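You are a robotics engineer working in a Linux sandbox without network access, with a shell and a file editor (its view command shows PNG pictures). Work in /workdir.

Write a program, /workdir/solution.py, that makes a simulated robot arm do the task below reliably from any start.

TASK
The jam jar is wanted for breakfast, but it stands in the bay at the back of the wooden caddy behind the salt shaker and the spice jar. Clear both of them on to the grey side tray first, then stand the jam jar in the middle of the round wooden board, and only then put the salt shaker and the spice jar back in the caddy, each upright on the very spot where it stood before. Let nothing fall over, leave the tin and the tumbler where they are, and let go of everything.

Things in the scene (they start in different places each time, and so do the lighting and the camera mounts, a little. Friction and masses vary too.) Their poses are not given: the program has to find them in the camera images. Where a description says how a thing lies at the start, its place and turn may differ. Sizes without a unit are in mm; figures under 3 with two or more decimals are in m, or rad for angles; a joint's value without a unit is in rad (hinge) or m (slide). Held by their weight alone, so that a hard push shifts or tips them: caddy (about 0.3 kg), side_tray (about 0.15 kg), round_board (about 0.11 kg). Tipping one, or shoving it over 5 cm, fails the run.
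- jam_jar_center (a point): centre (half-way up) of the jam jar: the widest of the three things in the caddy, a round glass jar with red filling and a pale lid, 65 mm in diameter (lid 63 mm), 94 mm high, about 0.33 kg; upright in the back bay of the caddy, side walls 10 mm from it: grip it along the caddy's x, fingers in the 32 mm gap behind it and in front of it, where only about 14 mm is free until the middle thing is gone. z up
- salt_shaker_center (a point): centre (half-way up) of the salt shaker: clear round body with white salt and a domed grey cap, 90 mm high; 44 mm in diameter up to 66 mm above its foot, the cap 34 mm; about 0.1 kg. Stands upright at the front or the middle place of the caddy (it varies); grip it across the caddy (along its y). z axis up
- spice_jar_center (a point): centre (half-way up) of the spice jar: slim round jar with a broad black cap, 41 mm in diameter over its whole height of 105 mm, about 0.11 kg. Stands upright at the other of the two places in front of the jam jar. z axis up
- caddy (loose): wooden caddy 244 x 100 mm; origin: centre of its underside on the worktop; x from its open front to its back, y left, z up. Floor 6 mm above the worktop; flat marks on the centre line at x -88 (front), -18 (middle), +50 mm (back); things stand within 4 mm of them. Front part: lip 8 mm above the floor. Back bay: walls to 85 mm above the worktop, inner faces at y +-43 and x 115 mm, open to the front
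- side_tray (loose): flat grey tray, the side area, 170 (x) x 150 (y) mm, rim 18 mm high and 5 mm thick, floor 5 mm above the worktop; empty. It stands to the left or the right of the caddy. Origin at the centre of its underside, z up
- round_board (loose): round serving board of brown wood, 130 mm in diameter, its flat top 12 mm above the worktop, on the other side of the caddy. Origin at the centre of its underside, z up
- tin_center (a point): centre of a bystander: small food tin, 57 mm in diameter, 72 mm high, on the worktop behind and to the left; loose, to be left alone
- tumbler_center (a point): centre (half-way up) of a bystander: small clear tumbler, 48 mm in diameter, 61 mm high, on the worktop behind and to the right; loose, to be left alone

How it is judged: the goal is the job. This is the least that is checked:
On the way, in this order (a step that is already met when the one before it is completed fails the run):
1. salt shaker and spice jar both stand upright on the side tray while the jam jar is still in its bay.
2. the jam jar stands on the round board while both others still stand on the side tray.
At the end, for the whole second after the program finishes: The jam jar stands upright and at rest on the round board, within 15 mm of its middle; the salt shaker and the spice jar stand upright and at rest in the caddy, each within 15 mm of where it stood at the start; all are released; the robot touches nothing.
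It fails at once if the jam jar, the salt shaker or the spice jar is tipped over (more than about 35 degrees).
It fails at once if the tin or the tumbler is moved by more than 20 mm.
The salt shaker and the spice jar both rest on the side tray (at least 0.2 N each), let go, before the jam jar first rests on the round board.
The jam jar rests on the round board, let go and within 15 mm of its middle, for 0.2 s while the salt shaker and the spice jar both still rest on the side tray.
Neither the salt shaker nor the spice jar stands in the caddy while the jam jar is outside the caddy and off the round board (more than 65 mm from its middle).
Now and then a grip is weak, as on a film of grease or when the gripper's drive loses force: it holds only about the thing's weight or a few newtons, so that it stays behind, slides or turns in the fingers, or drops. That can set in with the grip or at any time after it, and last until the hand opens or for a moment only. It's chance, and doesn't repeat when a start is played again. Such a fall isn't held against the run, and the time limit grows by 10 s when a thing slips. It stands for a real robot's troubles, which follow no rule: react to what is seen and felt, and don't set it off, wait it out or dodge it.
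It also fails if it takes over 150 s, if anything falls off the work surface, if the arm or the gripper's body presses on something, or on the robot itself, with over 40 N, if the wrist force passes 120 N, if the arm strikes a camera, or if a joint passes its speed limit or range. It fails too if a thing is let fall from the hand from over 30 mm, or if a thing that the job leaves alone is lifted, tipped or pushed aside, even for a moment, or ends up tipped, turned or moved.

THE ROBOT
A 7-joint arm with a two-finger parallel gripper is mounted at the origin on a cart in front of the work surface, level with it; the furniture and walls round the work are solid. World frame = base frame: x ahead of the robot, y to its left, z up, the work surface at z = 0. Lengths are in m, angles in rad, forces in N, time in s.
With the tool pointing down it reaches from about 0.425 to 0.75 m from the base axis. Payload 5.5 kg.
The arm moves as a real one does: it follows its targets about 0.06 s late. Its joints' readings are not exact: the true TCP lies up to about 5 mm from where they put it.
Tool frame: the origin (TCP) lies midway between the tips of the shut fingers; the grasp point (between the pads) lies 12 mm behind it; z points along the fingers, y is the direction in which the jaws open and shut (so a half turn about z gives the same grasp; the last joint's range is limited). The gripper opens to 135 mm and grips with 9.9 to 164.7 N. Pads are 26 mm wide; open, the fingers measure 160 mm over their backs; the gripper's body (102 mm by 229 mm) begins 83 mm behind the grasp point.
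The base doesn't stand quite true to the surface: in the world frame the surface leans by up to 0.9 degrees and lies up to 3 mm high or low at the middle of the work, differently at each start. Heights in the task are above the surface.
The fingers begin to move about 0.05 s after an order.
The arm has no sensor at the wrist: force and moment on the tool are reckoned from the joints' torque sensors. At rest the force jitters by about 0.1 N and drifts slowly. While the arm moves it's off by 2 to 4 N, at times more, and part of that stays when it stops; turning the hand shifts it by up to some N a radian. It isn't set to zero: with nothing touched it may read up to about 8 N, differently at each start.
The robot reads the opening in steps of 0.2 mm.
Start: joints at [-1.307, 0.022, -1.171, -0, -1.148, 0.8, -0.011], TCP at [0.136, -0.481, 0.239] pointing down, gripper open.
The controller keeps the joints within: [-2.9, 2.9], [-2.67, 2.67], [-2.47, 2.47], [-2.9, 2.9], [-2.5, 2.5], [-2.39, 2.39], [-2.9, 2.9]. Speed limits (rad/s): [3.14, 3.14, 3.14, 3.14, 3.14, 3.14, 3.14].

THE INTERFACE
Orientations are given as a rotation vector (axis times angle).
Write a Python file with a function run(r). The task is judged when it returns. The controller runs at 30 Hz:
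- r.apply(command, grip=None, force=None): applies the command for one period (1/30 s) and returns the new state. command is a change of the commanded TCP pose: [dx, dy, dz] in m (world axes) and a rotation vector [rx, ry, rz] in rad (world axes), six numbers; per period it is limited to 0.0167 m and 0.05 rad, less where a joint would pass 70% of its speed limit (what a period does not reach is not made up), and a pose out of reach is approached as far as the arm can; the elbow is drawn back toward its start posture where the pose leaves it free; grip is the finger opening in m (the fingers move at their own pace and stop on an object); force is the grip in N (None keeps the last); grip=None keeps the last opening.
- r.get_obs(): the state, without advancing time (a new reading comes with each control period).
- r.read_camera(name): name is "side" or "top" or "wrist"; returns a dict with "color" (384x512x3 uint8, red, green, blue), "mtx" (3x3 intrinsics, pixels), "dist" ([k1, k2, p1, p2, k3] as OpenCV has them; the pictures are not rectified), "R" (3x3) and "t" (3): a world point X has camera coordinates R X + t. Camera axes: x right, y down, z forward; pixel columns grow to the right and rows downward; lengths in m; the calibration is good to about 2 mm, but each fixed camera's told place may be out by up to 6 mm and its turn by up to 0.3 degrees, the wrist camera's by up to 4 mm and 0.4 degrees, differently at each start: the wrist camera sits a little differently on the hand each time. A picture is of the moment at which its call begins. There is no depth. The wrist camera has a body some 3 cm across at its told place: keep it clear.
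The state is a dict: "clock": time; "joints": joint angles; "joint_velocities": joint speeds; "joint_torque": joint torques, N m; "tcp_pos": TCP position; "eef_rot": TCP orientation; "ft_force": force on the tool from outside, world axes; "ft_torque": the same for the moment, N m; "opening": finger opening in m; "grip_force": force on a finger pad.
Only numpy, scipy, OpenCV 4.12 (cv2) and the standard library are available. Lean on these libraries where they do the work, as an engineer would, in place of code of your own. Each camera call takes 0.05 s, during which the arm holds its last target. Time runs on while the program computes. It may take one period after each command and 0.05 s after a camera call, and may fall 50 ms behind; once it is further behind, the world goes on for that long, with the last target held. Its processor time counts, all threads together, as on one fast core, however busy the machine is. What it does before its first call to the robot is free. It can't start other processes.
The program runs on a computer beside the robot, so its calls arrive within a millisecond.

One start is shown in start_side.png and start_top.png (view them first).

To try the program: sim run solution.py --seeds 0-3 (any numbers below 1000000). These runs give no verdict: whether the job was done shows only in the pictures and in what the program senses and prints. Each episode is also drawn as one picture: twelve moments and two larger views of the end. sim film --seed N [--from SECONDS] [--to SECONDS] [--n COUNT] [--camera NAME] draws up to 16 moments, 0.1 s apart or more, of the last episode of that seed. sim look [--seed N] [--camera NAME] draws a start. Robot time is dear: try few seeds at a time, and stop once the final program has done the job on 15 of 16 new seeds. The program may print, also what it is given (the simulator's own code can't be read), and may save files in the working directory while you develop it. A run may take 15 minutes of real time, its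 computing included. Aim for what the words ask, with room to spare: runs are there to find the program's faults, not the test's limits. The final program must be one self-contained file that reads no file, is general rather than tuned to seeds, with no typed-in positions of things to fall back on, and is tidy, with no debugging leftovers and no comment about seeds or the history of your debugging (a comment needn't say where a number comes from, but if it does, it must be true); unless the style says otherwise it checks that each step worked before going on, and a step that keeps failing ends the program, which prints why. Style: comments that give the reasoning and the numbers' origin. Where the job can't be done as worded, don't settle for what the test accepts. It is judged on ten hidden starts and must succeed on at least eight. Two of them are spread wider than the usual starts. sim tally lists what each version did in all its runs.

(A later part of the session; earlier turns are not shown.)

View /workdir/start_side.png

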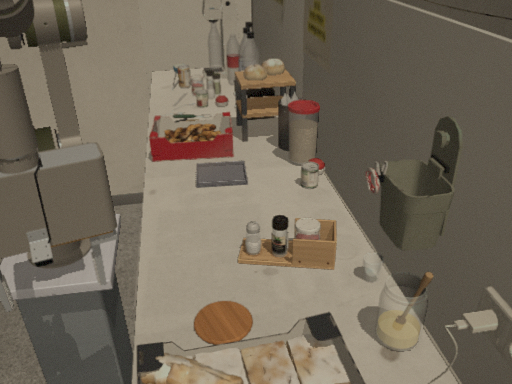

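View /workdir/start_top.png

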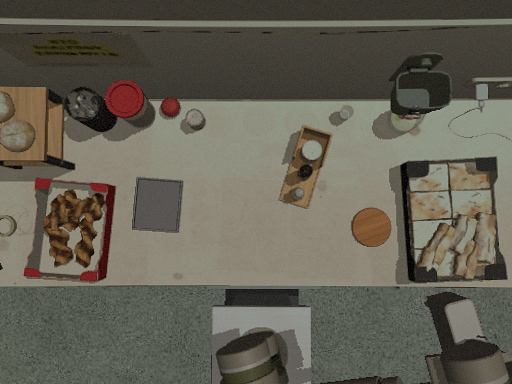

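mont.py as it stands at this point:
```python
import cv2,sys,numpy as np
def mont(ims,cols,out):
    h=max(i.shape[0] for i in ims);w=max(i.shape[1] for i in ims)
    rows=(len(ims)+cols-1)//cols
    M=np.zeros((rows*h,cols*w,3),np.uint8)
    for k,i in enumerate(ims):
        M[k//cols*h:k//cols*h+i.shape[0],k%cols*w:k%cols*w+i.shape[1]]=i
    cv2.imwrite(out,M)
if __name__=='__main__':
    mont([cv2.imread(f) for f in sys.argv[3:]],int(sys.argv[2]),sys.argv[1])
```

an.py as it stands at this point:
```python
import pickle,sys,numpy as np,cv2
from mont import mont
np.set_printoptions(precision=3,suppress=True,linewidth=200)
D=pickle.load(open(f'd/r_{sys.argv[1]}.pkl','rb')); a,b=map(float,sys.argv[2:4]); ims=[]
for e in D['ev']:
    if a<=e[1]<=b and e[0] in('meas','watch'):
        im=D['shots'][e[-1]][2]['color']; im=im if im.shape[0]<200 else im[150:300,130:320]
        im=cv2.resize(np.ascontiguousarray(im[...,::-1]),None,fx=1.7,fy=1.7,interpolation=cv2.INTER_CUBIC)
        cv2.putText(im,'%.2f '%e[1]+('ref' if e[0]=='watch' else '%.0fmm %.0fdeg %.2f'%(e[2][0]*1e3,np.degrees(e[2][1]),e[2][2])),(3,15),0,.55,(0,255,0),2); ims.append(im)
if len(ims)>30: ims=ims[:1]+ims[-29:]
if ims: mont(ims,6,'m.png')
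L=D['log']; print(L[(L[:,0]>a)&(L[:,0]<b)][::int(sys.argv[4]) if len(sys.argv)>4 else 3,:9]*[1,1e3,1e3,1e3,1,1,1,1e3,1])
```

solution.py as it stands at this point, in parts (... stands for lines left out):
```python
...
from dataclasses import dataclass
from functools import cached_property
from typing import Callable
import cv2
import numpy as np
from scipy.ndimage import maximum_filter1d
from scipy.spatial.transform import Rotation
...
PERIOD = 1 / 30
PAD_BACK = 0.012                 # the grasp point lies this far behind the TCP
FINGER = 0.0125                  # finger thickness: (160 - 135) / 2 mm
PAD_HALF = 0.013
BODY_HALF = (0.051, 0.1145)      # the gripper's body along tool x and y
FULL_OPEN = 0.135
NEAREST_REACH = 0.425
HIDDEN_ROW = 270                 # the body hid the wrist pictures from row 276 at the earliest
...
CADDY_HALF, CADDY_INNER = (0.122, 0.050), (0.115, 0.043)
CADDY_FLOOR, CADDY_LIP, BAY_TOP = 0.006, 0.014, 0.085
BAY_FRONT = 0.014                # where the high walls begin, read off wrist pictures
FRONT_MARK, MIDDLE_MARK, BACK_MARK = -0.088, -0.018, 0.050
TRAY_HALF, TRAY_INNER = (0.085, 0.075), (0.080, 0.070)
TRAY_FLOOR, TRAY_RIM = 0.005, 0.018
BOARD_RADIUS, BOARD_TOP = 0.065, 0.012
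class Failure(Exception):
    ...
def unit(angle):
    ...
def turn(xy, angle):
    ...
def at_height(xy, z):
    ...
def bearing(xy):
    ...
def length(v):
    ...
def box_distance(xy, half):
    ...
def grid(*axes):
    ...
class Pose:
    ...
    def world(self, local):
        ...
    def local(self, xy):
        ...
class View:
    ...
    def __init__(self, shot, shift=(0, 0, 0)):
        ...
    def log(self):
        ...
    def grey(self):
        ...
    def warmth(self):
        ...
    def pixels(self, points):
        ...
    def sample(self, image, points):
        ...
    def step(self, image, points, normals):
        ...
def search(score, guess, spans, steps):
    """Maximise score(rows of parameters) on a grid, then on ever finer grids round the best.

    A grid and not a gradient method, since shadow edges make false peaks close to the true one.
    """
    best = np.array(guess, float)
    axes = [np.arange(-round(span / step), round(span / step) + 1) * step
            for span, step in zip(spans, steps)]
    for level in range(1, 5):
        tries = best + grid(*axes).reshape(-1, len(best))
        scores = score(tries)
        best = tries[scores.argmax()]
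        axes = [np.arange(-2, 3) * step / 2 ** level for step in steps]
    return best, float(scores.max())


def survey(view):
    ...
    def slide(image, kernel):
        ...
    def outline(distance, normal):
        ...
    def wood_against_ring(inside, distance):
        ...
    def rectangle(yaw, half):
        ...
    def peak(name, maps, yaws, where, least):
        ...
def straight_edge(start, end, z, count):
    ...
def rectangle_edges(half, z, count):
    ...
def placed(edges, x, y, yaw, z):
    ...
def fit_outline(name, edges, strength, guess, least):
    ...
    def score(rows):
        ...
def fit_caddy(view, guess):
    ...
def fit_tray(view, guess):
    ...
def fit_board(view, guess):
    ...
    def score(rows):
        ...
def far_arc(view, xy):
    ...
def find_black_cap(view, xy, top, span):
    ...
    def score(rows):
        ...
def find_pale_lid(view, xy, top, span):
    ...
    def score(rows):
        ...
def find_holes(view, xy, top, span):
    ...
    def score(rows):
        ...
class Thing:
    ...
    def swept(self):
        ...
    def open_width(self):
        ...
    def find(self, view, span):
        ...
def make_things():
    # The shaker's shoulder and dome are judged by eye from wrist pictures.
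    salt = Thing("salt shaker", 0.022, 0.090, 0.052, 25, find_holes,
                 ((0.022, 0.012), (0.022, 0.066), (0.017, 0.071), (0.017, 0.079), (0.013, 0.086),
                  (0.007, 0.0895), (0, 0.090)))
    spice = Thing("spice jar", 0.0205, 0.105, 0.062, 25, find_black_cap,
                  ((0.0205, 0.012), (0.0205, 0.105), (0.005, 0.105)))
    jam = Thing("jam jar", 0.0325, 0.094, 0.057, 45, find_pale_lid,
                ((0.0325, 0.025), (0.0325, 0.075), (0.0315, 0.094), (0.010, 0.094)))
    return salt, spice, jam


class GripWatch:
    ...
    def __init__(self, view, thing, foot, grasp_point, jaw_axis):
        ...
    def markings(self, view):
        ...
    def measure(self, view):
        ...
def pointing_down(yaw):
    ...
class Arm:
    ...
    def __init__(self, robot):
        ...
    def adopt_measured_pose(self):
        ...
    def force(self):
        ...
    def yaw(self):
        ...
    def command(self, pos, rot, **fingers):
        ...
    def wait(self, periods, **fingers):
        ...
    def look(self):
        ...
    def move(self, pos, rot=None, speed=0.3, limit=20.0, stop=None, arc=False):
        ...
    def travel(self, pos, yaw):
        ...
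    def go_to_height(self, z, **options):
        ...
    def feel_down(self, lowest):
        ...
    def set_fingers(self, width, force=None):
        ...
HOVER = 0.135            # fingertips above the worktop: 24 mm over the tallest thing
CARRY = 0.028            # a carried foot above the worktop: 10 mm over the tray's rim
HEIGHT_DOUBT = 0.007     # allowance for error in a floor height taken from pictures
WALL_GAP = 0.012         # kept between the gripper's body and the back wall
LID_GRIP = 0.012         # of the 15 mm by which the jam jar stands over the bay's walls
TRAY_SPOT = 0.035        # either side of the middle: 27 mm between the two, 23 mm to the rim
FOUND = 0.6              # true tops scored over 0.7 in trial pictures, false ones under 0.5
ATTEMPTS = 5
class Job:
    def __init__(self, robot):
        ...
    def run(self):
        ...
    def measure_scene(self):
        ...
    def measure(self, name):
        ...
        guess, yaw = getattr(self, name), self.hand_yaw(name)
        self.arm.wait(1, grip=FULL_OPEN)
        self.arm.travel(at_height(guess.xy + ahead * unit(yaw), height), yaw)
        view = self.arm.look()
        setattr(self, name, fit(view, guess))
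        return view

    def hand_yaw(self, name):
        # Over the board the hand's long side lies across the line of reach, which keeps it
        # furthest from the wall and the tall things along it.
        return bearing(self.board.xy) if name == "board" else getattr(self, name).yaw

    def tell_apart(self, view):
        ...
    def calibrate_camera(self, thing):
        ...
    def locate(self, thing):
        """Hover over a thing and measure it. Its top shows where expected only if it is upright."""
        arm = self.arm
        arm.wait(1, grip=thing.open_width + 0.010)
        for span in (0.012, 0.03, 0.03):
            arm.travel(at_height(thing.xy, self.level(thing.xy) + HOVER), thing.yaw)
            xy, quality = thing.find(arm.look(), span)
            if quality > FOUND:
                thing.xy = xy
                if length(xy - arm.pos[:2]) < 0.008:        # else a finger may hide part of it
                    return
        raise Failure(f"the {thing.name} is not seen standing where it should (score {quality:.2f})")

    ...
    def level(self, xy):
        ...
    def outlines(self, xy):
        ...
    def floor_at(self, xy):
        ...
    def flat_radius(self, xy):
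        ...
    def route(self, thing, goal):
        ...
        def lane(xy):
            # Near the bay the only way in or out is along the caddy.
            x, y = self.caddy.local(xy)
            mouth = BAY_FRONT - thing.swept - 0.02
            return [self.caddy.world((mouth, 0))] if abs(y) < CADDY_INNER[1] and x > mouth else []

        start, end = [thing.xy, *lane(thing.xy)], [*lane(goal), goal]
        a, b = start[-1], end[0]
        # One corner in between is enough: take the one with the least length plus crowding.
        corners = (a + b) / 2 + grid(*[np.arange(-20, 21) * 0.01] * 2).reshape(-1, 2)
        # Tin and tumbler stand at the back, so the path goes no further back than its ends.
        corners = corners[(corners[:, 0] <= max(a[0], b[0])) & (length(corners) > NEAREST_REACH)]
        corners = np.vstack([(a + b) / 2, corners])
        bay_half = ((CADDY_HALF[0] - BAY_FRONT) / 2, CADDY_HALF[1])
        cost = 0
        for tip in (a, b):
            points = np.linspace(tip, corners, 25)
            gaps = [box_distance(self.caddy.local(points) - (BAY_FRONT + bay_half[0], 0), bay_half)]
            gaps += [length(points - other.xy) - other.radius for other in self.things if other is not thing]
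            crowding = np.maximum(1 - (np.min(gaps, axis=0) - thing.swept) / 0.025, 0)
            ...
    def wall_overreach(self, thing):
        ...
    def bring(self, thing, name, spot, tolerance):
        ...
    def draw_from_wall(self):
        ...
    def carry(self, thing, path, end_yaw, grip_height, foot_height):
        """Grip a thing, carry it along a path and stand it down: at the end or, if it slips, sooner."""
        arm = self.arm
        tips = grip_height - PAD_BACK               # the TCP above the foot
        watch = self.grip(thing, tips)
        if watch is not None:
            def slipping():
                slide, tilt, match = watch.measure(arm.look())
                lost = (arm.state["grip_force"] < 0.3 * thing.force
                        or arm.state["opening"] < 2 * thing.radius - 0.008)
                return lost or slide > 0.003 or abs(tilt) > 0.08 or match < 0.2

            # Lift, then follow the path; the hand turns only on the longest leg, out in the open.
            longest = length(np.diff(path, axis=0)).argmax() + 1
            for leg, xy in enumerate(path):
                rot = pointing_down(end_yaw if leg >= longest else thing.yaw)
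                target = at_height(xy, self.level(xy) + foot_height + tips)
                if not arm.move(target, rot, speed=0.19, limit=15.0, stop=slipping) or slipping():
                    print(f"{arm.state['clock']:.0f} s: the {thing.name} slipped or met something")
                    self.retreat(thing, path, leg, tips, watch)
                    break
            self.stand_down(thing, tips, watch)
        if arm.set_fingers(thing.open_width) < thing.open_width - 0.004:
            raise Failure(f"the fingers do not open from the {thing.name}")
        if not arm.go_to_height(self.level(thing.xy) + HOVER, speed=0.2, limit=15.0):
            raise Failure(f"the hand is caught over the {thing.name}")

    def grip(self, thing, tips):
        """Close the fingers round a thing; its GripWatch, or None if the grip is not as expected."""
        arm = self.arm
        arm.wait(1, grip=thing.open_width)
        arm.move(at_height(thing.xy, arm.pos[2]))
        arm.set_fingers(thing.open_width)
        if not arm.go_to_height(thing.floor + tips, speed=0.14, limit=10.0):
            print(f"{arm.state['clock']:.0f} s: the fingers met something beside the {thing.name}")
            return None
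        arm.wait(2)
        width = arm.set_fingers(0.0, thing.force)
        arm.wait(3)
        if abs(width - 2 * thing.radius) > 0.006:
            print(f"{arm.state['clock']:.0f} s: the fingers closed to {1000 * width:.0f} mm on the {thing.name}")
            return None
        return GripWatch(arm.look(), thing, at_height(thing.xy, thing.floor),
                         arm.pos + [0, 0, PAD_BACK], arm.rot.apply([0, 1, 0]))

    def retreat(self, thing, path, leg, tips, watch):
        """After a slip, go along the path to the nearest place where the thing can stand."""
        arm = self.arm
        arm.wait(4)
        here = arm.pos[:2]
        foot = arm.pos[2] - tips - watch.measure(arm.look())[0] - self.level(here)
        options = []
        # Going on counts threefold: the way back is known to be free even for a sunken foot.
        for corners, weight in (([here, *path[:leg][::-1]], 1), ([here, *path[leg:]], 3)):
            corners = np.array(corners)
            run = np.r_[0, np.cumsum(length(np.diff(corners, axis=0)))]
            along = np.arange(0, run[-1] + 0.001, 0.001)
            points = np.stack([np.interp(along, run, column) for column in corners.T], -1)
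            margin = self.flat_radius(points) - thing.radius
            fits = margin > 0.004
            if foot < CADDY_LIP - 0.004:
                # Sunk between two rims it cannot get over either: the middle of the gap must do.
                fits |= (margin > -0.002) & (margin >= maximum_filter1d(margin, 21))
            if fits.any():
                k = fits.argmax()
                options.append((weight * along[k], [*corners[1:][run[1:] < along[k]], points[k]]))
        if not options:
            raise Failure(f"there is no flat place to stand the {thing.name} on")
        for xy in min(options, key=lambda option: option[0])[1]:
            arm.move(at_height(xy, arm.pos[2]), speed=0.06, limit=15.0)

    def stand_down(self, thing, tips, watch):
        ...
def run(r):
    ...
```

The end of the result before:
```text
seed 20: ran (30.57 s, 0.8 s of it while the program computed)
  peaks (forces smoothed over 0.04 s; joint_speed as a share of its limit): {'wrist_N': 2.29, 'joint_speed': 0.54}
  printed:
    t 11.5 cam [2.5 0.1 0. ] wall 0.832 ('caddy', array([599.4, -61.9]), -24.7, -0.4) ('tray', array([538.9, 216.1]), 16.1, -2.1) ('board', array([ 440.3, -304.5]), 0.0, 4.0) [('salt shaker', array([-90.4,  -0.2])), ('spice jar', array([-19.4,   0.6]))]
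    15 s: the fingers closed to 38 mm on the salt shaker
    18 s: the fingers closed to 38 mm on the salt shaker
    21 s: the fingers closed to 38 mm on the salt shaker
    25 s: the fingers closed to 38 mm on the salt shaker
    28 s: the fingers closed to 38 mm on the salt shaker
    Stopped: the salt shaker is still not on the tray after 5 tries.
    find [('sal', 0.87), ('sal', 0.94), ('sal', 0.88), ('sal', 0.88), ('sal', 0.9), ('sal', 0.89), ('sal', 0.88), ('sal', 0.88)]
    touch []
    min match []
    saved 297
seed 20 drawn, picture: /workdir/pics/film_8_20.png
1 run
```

```bash
cd /workdir; python3 - <<'E'
import pickle,numpy as np
for k in (1607,1307,297):
    D=pickle.load(open(f'd/r_{k}.pkl','rb')); L=D['log']; g=L[:,8]>20
    idx=np.where(g[1:]&~g[:-1])[0]+5
    print(k,[(round(L[i,0]),round(L[i,7]*1e3,1),round(L[i,3]*1e3)) for i in idx])
E
sim film --seed 20 --from 13 --to 15.5 --n 4 --camera wrist; sim film --seed 20 --from 13 --to 15.5 --n 4 --camera side;  python3 mont.py m.png 1 pics/part_[56]_20.png
```

View /workdir/m.png

```text
1607 [(14, np.float64(40.4), 53), (24, np.float64(38.4), 43), (36, np.float64(62.8), 48), (49, np.float64(38.4), 44), (60, np.float64(40.4), 54)]
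1307 [(15, np.float64(38.8), 45), (25, np.float64(40.4), 55), (38, np.float64(62.3), 89), (45, np.float64(62.8), 50), (50, np.float64(62.5), 50), (63, np.float64(40.4), 54), (74, np.float64(38.4), 45)]
297 [(15, np.float64(37.9), 46), (18, np.float64(37.9), 46), (21, np.float64(37.9), 46), (24, np.float64(37.9), 46), (28, np.float64(37.9), 46)]
picture: /workdir/pics/part_5_20.png
picture: /workdir/pics/part_6_20.png
```

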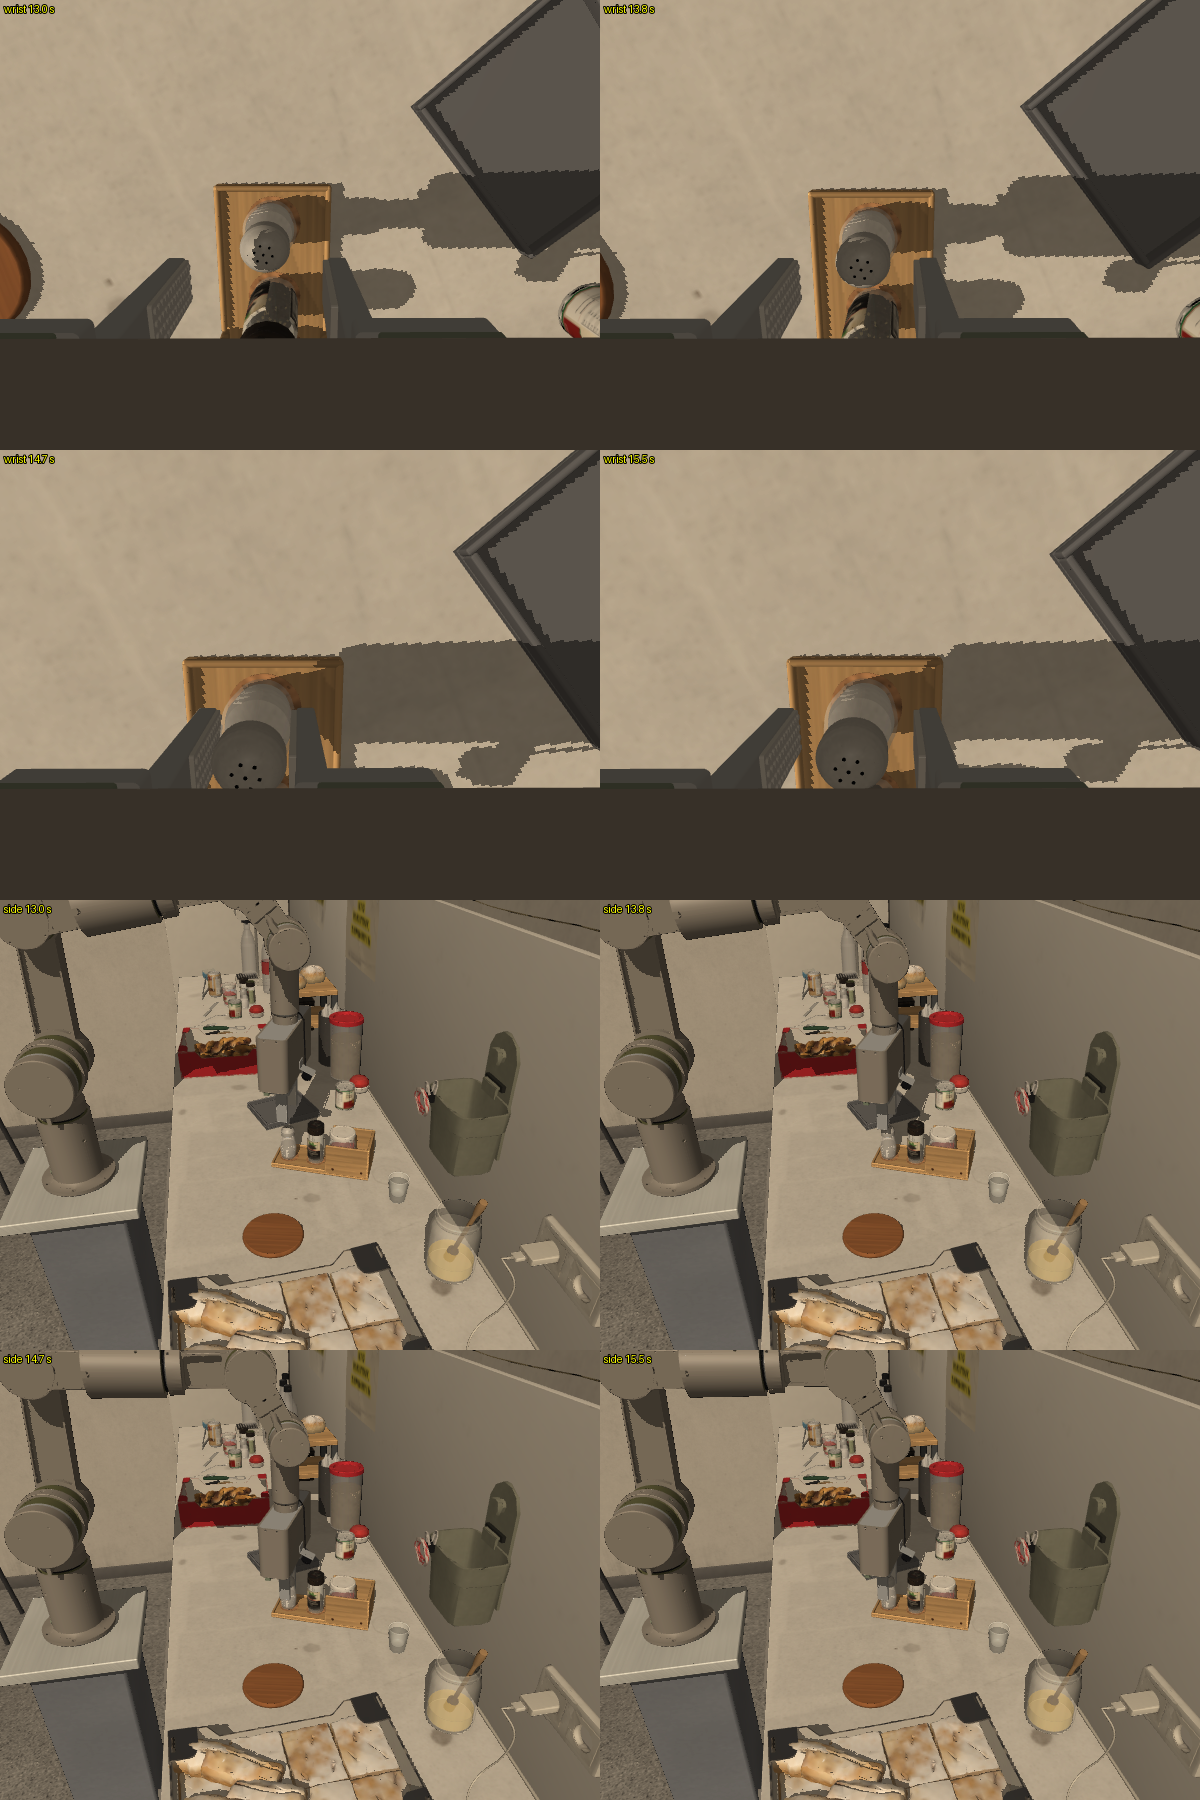

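```bash
cd /workdir; python3 - <<'E'
s=open('solution.py').read()
s=s.replace('''        if abs(width - 2 * thing.radius) > 0.006:
''','''        # The shaker tapers: the fingers close to about 38 mm on it, 6 mm under its full width.
        if not -0.011 < width - 2 * thing.radius < 0.004:
''')
s=s.replace('''        if watch is not None:
            def slipping():''','''        if watch is not None:
            width = arm.state["opening"]

            def slipping():''')
s=s.replace('''                lost = (arm.state["grip_force"] < 0.3 * thing.force
                        or arm.state["opening"] < 2 * thing.radius - 0.008)
''','''                lost = arm.state["grip_force"] < 0.5 * thing.force or arm.state["opening"] < width - 0.002
''')
s=s.replace("((0.022, 0.012), (0.022, 0.066), (0.017, 0.071), (0.017, 0.079)","((0.021, 0.012), (0.019, 0.045), (0.017, 0.071), (0.017, 0.079)")
s=s.replace("The shaker's shoulder and dome","The shaker's taper and dome")
open('solution.py','w').write(s)
E
(cat solution.py rec.py inj.py; echo "PLAN=[0,0.04,0.12,None,0,0.012,0.08,None,0.03,0.13,None]") > dev.py; sim run dev.py --seeds 20
```

```text
seed 20: ran (24.31 s, 0.68 s of it while the program computed)
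  peaks (forces smoothed over 0.04 s; joint_speed as a share of its limit): {'wrist_N': 3.11, 'joint_speed': 0.54}
  printed:
    t 11.5 cam [2.6 0.2 0. ] wall 0.832 ('caddy', array([599.3, -61.6]), -24.7, -0.8) ('tray', array([538.8, 216.1]), 16.2, -2.5) ('board', array([ 440.3, -304.2]), 0.0, 4.0) [('salt shaker', array([-90.2,  -0.3])), ('spice jar', array([-19. ,   0.4]))]
      inject 14.76 0
    15 s: the salt shaker slipped or met something
    Stopped: the salt shaker is not seen standing where it should (score 0.29).
    find [('sal', 0.9), ('sal', 0.94), ('sal', 0.89), ('sal', 0.25), ('sal', 0.26), ('sal', 0.29)]
    touch [None]
    min match [['sal', 0.41]]
    saved 297
seed 20 drawn, picture: /workdir/pics/film_9_20.png
1 run
```

```bash
cd /workdir; python3 an.py 297 14.5 23 4
```

View /workdir/m.png

View /workdir/pics/film_9_20.png

```text
[[ 14.525 517.571 -24.519  45.665  -0.216  -2.277   1.21   40.179   0.045]
 [ 14.658 517.674 -24.477  45.63   -0.562  -2.661   0.123  38.055  24.606]
 [ 14.842 517.89  -24.509  45.68   -0.627  -2.319  -0.013  38.055  24.606]
 [ 15.075 518.031 -24.517  48.116   1.097  -4.015  -0.561  40.002   0.   ]
 [ 15.258 517.307 -24.458  56.883  -0.441  -3.648   0.632  40.002   0.   ]
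 [ 15.442 517.274 -24.453  58.722  -1.501  -3.298  -0.576  40.002   0.   ]
 [ 15.575 517.174 -23.504  62.589   0.58   -3.902   1.369  40.002   0.   ]
 [ 15.708 510.058 -17.431  62.874   0.91   -4.216   2.039  40.002   0.287]
 [ 15.842 505.256 -11.522  61.579  -0.324  -4.122   1.55   40.002   0.224]
 [ 15.975 504.416  -9.46   60.835  -0.057  -5.783   2.81   40.002   0.362]
 [ 16.108 504.593  -7.53   60.76    0.173  -4.813   1.899  40.002   0.333]
 [ 16.242 504.662  -3.711  60.81    0.008  -4.82    0.298  40.002   0.294]
 [ 16.375 504.465   1.435  59.743  -1.455  -5.493   0.91   40.002   0.456]
 [ 16.508 508.903   7.694  59.653  -2.003  -4.378   1.812  40.002   0.275]
 [ 16.642 513.114  14.694  59.901  -1.462  -4.745   4.041  40.002   1.306]
 [ 16.775 514.612  22.12   60.022  -0.624  -5.481   2.368  40.002   1.085]
 [ 16.908 516.457  29.678  60.023  -1.855  -5.167   1.742  40.002   0.889]
 [ 17.042 518.443  37.006  59.948  -1.962  -3.442   2.24   40.002   0.572]
 [ 17.175 520.26   43.745  60.001  -1.823  -3.764   1.209  40.002   0.451]
 [ 17.308 521.928  49.501  60.021  -0.619  -5.637   1.699  40.002   0.141]
 [ 17.442 523.154  53.928  60.012  -1.673  -3.169  -0.09   40.002   0.039]
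 [ 17.575 523.878  56.646  60.005  -0.826  -2.801   1.479  40.002   0.076]
 [ 17.758 524.02   57.528  60.038  -0.048  -4.447   0.958  40.002   0.092]
 [ 17.892 521.773  58.873  59.92    1.473  -5.259  -0.031  40.002   0.088]
 [ 18.025 518.381  60.933  60.999  -1.272  -2.428  -0.968  40.002   0.   ]
 [ 18.158 515.745  61.403  61.882  -1.087  -2.255  -0.241  40.002   0.   ]
 [ 18.292 515.059  61.524  61.524   0.262  -4.256   0.543  40.002   0.   ]
 [ 18.425 514.505  61.41   60.046  -0.949  -4.097  -0.13   40.002   0.   ]
 [ 18.558 513.737  61.244  58.276   0.275  -3.438   0.916  40.002   0.   ]
 [ 18.692 513.006  61.102  56.602   0.215  -3.737   1.551  40.002   0.   ]
 [ 18.825 512.28   60.977  55.014   0.318  -2.471   0.296  40.002   0.   ]
 [ 18.958 512.812  61.15   53.842   1.052  -2.765  -0.341  40.002   0.   ]
 [ 19.092 513.757  61.398  52.834  -0.005  -2.333   0.312  40.002   0.   ]
 [ 19.225 514.188  61.526  51.688   0.319  -2.047   0.382  40.002   0.   ]
 [ 19.358 514.6    61.633  50.617   0.15   -2.366  -0.155  40.002   0.   ]
 [ 19.492 514.857  61.723  49.331  -0.901  -2.15    0.106  40.002   0.   ]
 [ 19.625 514.412  61.643  46.736  -0.967  -2.517  -0.024  40.002   0.   ]
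 [ 19.758 514.116  61.644  44.489   0.441  -3.133  -1.053  40.002   0.   ]
 [ 19.892 514.011  61.632  42.582  -0.839  -3.636  -0.206  40.002   0.   ]
 [ 20.025 513.764  62.451  40.715  -0.933  -3.647   0.706  40.002   0.   ]
 [ 20.158 513.734  62.496  39.026  -1.948  -2.546   1.082  40.002   0.   ]
 [ 20.292 513.733  62.504  37.426  -1.006  -2.389   1.416  40.002   0.   ]
 [ 20.425 513.685  62.572  35.798  -1.088  -2.605   0.768  40.002   0.   ]
 [ 20.558 513.697  62.608  34.187  -0.923  -3.754   1.7    40.002   0.   ]
 [ 20.692 513.708  62.638  32.628  -1.795  -5.32    0.355  40.002   0.   ]
 [ 20.825 513.663  62.635  31.897  -0.807  -4.668  -0.357  49.56    0.   ]
 [ 20.958 513.834  62.685  31.937  -0.668  -4.245  -0.506  61.242   0.   ]
 [ 21.092 513.976  62.394  31.981   0.021  -3.562  -0.531  61.95    0.   ]
 [ 21.225 514.088  62.23   32.056  -1.179  -3.621  -2.299  61.95    0.   ]
 [ 21.358 513.421  61.774  44.9    -2.779  -3.183  -3.405  61.95    0.   ]
 [ 21.492 513.935  61.453  72.247  -0.307  -2.213  -1.585  61.95    0.   ]
 [ 21.625 514.864  61.344  99.378  -0.363  -3.594  -1.277  61.95    0.   ]
 [ 21.758 514.916  61.203 121.29    0.045  -3.65    0.411  61.95    0.   ]
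 [ 21.892 514.564  61.108 132.813  -1.079  -3.725   0.111  61.95    0.   ]
 [ 22.025 514.637  58.352 138.395   0.067  -4.905   0.099  70.623   0.   ]
 [ 22.158 509.636  63.679 136.866  -1.14   -3.274   0.864  71.862   0.   ]
 [ 22.292 510.616  63.42  136.345  -1.341  -2.634  -0.344  72.039   0.   ]
 [ 22.475 511.462  63.505 135.159  -0.875  -3.525   0.204  72.039   0.   ]
 [ 22.608 511.524  63.473 134.563  -0.714  -3.153   1.255  72.039   0.   ]
 [ 22.792 511.596  63.49  134.232  -0.072  -3.564   0.992  72.039   0.   ]
 [ 22.925 511.649  63.482 134.178   0.18   -3.552   0.933  72.039   0.   ]]
```

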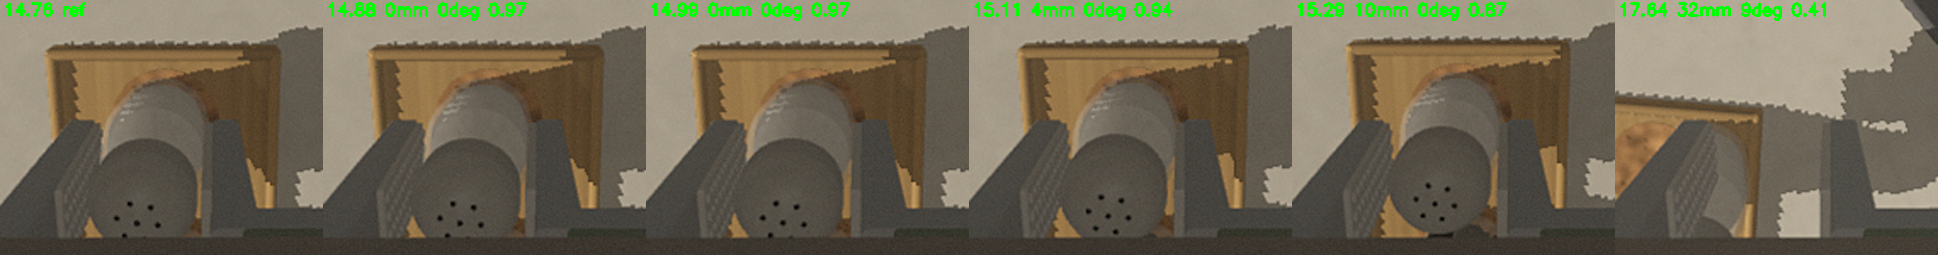

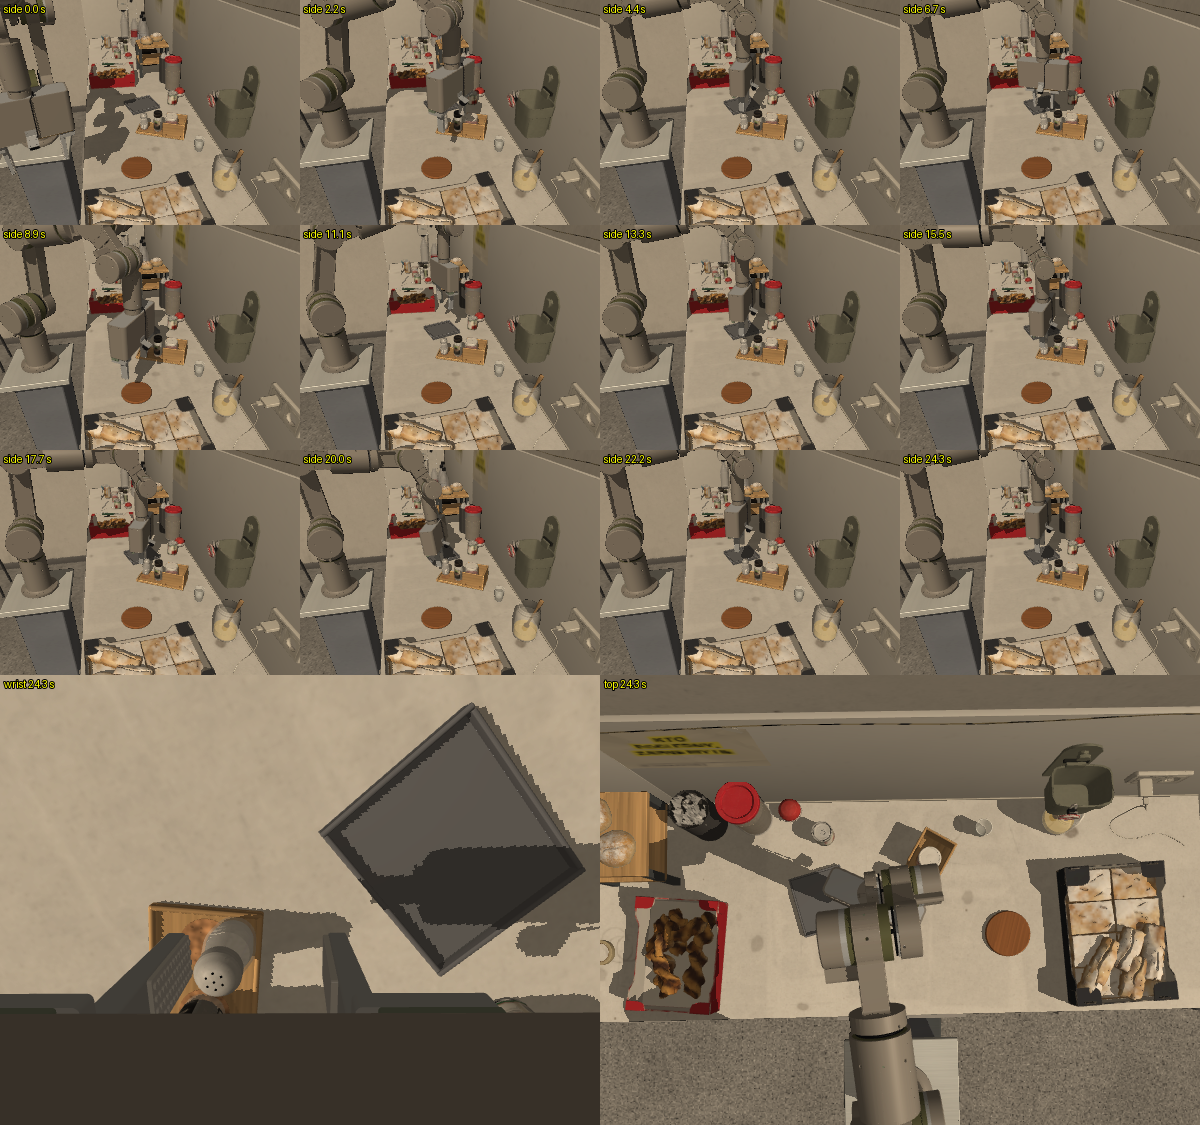

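```bash
cd /workdir; python3 - <<'E'
s=open('solution.py').read()
def rep(a,b):
    global s
    assert s.count(a)==1,a
    s=s.replace(a,b)
a=s.index("        options = []\n"); b=s.index("        for xy in min(options")
s=s[:a]+'''        options = []
        for onward, rest in ((False, path[:max(leg, 1)][::-1]), (True, path[max(leg, 1):])):
            corners = np.array([here, *rest])
            run = np.r_[0, np.cumsum(length(np.diff(corners, axis=0)))]
            along = np.linspace(0, run[-1], int(run[-1] / 0.001) + 2)
            points = np.stack([np.interp(along, run, column) for column in corners.T], -1)
            margin = self.flat_radius(points) - thing.radius
            fits = margin > 0.004
            fits[-1] = True                         # both ends of a path are places to stand
            if foot < CADDY_LIP - 0.004:
                # Sunk between two rims it cannot get over either: the middle of the gap must do.
                fits |= (margin > -0.002) & (margin >= maximum_filter1d(margin, 21))
            k = fits.argmax()
            # The way back is known to be free. Onward is only for a foot that is already most of
            # the way off a rim: towards one, a sunken foot would push the tray or the caddy along.
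            if not onward or margin[:k + 1].min() > max(margin[0] - 0.001, -0.012):
                options.append((along[k], [*corners[1:][run[1:] < along[k]], points[k]]))
'''+s[b:]
rep('''            gaps += [length(points - other.xy) - other.radius for other in self.things if other is not thing]
''','''            # The things are passed 10 mm closer than the bay: in the caddy they stand that close.
            gaps += [length(points - other.xy) - other.radius + 0.010
                     for other in self.things if other is not thing]
''')
rep('''        scores = score(tries)
''','''        # In batches, since cv2.remap takes at most 32767 rows.
        scores = np.concatenate([score(batch) for batch in np.array_split(tries, len(tries) // 8000 + 1)])
''')
a=s.index("        arm.wait(1, grip=thing.open_width + 0.010)"); b=s.index('        raise Failure(f"the {thing.name} is not seen')
s=s[:a]+'''        quality = 1.0
        for _ in range(4):
            # If it was not there, look further afield: from higher up, the fingers out of the way.
            span, rise, width = (0.012, 0, thing.open_width + 0.010) if quality > FOUND else (0.06, 0.03, FULL_OPEN)
            arm.wait(1, grip=width)
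            arm.travel(at_height(thing.xy, self.level(thing.xy) + HOVER + rise), thing.yaw)
            xy, quality = thing.find(arm.look(), span)
            if quality > FOUND:
                thing.xy = xy
                if not rise and length(xy - arm.pos[:2]) < 0.008:   # else a finger may hide part of it
                    return
                if rise:
                    thing.floor = self.floor_at(xy)
'''+s[b:]
rep('''        watch = self.grip(thing, tips)
''','''        watch = self.grip(thing, tips)
        dragged = False
''')
rep('''                    self.retreat(thing, path, leg, tips, watch)
''','''                    self.retreat(thing, path, leg, tips, watch)
                    dragged = leg > 0
''')
rep('''            raise Failure(f"the hand is caught over the {thing.name}")
''','''            raise Failure(f"the hand is caught over the {thing.name}")
        # Caddy, tray and board are light enough for a sunken foot to have shifted them unfelt.
        for name, distance in self.outlines(thing.xy).items():
            if dragged and distance < thing.radius + 0.02:
                self.measure_again(name)
''')
rep('''    def hand_yaw(self, name):''','''    def measure_again(self, name):
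        """A thing on it may hide too much of its outline; the last measure then has to do."""
        try:
            self.measure(name)
        except Failure as failure:
            print(f"Keeping the earlier measure: {failure}.")

    def hand_yaw(self, name):''')
open('solution.py','w').write(s)
E
python3 - <<'E'
import pickle,numpy as np
for k in (1607,1307):
    D=pickle.load(open(f'd/r_{k}.pkl','rb')); L=D['log']; cmd=np.cumsum(L[:,9:12],0); 
    cmd+=np.median(L[:,1:4]-cmd,0)
    lat=(np.abs(L[:,9:11]).sum(1)>1e-3)&(L[:,8]>20); e=(L[:,3]-cmd[:,2])[lat]*1e3; print(k,np.percentile(e,[0,2,50,98,100]))
E
(cat solution.py rec.py inj.py; echo "PLAN=[0,0.04,0.12,None,0,0.012,0.08,None,0.03,0.13,None]") > dev.py; sim run dev.py --seeds 20
```

```text
1607 [-0.91868453 -0.73985821 -0.06370307  2.91567747  3.31019016]
1307 [-2.81685343 -1.07126595 -0.04017107  2.79469853  3.2388904 ]
seed 20: ran (30.1 s, 1.13 s of it while the program computed)
  peaks (forces smoothed over 0.04 s; joint_speed as a share of its limit): {'wrist_N': 8.63, 'joint_speed': 0.54}
  printed:
    t 11.6 cam [2.4 0.1 0. ] wall 0.832 ('caddy', array([599.5, -61.9]), -24.7, -0.4) ('tray', array([538.9, 216.1]), 16.1, -2.1) ('board', array([ 440.3, -304.5]), 0.0, 4.0) [('salt shaker', array([-90.4,  -0.2])), ('spice jar', array([-19.3,   0.7]))]
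      inject 14.91 0
    15 s: the salt shaker slipped or met something
      inject 22.14 0.04
    22 s: the salt shaker slipped or met something
    Stopped: the salt shaker is not seen standing where it should (score 0.35).
    find [('sal', 0.87), ('sal', 0.94), ('sal', 0.92), ('sal', 0.88), ('sal', 0.35), ('sal', 0.35), ('sal', 0.33), ('sal', 0.35)]
    touch [-2.3, 24.8]
    min match [['sal', 0.87], ['sal', 0.23]]
    saved 297
seed 20 drawn, picture: /workdir/pics/film_10_20.png
1 run
```

```bash
cd /workdir; python3 an.py 297 21 26 2; sim film --seed 20 --from 21.9 --to 24.9 --n 16 --camera wrist
```

View /workdir/m.png

View /workdir/pics/part_7_20.png

```text
[[ 21.042 517.919 -24.919  63.321  -0.558  -2.779  -1.384  37.878  24.607]
 [ 21.208 518.16  -24.973  67.4    -0.093  -3.539  -1.001  37.878  24.606]
 [ 21.325 518.031 -24.299  67.625  -0.676  -4.212  -2.127  37.878  24.605]
 [ 21.442 518.507 -21.968  68.253  -1.754  -4.312  -1.417  37.878  24.604]
 [ 21.558 519.312 -18.191  69.241  -0.859  -5.579  -1.914  37.878  24.604]
 [ 21.675 520.337 -13.142  70.516  -1.85   -5.179  -1.933  37.878  24.604]
 [ 21.792 521.105  -6.915  70.831  -2.169  -6.768  -0.043  37.878  24.608]
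 [ 21.908 522.675   0.397  69.736  -1.18   -8.58    0.263  37.878  24.605]
 [ 22.025 524.882   8.672  68.861  -1.05   -8.104  -0.898  37.878  24.606]
 [ 22.142 526.985  17.723  68.306  -1.995  -8.07   -0.647  37.878  24.606]
 [ 22.258 529.263  27.678  67.999  -1.639  -8.24   -0.303  39.471   0.215]
 [ 22.375 531.858  38.258  67.958   0.268  -3.423   1.352  39.825   0.116]
 [ 22.442 531.928  39.047  67.883  -1.062  -6.023   0.727  39.825   0.18 ]
 [ 22.558 531.924  39.01   67.862  -1.028  -6.018   0.879  39.825   0.104]
 [ 22.625 531.945  39.35   67.86   -0.968  -5.763   0.383  39.825   0.074]
 [ 22.692 532.416  41.466  67.792   0.73   -5.574   0.033  39.825   0.086]
 [ 22.758 532.728  44.785  67.756  -0.936  -6.544   0.818  39.825   0.094]
 [ 22.825 533.671  48.412  67.767  -0.274  -5.139  -0.796  39.825   0.112]
 [ 22.892 534.372  51.143  67.731   0.694  -3.785  -0.145  39.825   0.126]
 [ 23.008 534.582  52.223  67.711  -0.402  -4.301   1.071  39.825   0.117]
 [ 23.075 534.613  52.21   67.752  -0.211  -4.149   0.905  39.825   0.117]
 [ 23.142 534.561  52.22   67.728  -0.13   -4.152   0.827  39.825   0.118]
 [ 23.208 534.59   52.243  67.749  -0.12   -4.242   0.891  39.825   0.118]
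 [ 23.275 534.787  52.213  67.631   0.046  -4.663   1.336  39.825   0.171]
 [ 23.342 535.125  52.257  67.227  -0.348  -3.739   1.615  39.825   0.5  ]
 [ 23.408 535.338  52.302  67.021  -0.298  -3.003   2.736  39.825   0.878]
 [ 23.475 535.224  52.275  66.57    0.189  -4.006   2.228  39.825   0.598]
 [ 23.542 534.654  52.229  65.251  -0.275  -3.457   2.999  39.825   0.867]
 [ 23.608 535.172  52.319  64.02   -0.538  -1.991   8.543  40.002   3.581]
 [ 23.675 535.663  52.602  63.63    0.148  -2.322   8.613  40.002   5.098]
 [ 23.742 535.594  52.749  63.581   0.781  -2.991   0.857  40.71    0.47 ]
 [ 23.808 535.271  52.691  63.307  -0.076  -4.142  -0.868  49.56    0.146]
 [ 23.875 534.897  52.655  62.942  -0.22   -4.056  -0.636  58.587   0.155]
 [ 23.942 534.634  52.654  62.682  -0.448  -4.406  -0.284  61.242   0.113]
 [ 24.008 534.473  52.666  62.516  -0.672  -4.441  -0.395  61.773   0.089]
 [ 24.075 534.689  52.637  62.46   -0.795  -4.312   0.051  61.95    0.059]
 [ 24.142 535.025  52.667  62.412  -1.378  -5.605   0.13   61.95    0.028]
 [ 24.208 535.044  52.662  62.48   -2.306  -5.661  -1.801  61.95    0.019]
 [ 24.275 535.62   52.732  66.106   1.669  -4.564  -1.596  61.95    0.014]
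 [ 24.342 534.021  52.579  74.234  -0.492  -5.385  -1.447  61.95    0.014]
 [ 24.408 533.536  52.513  86.169  -2.12   -4.044  -1.575  61.95    0.   ]
 [ 24.475 534.214  52.607  99.409  -1.299  -4.159  -0.504  61.95    0.   ]
 [ 24.542 534.785  52.651 111.982  -1.317  -5.575   0.278  61.95    0.   ]
 [ 24.608 534.994  52.68  122.594   0.164  -2.768   1.017  61.95    0.   ]
 [ 24.675 535.097  52.673 130.339  -0.141  -4.838   0.824  61.95    0.   ]
 [ 24.742 535.148  52.647 134.259  -0.799  -5.369   1.429  61.95    0.   ]
 [ 24.808 535.134  52.701 135.043  -1.77   -5.099  -0.945  66.375   0.   ]
 [ 24.875 536.394  51.007 137.72   -1.946  -2.602   0.203  77.526   0.   ]
 [ 24.942 539.403  45.211 140.851  -2.421  -1.614  -0.391  90.447   0.   ]
 [ 25.008 545.506  36.145 143.4    -2.708  -2.407   0.355 103.722   0.   ]
 [ 25.075 553.548  25.001 146.701  -1.072  -3.13   -0.205 117.174   0.   ]
 [ 25.142 561.96   12.295 150.499   0.602  -2.067   1.05  129.387   0.   ]
 [ 25.208 570.616  -1.235 154.596  -0.428  -2.225   1.11  133.635   0.   ]
 [ 25.275 579.055 -14.952 158.752  -0.72   -3.087   1.037 134.697   0.   ]
 [ 25.342 586.948 -28.193 162.763  -0.517  -4.096   1.016 134.874   0.   ]
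 [ 25.408 593.918 -40.351 166.415  -1.161  -3.938  -0.305 135.051   0.   ]
 [ 25.475 599.686 -50.704 169.546  -0.975  -3.639   1.395 135.051   0.   ]
 [ 25.542 604.016 -58.677 171.886   0.289  -4.528   0.416 135.051   0.   ]
 [ 25.608 606.984 -63.695 172.966   0.289  -4.201   0.903 135.051   0.   ]
 [ 25.675 608.071 -65.43  172.712   0.054  -3.489   0.018 135.051   0.   ]
 [ 25.742 608.024 -65.525 172.046  -0.395  -3.03    0.445 135.051   0.   ]
 [ 25.808 608.065 -65.566 171.559  -0.059  -3.384   0.743 135.051   0.   ]
 [ 25.925 608.305 -65.629 171.085  -0.399  -4.346   1.339 135.051   0.   ]
 [ 25.992 608.402 -65.581 171.065   0.244  -4.574   1.604 130.626   0.   ]]
picture: /workdir/pics/part_7_20.png
```

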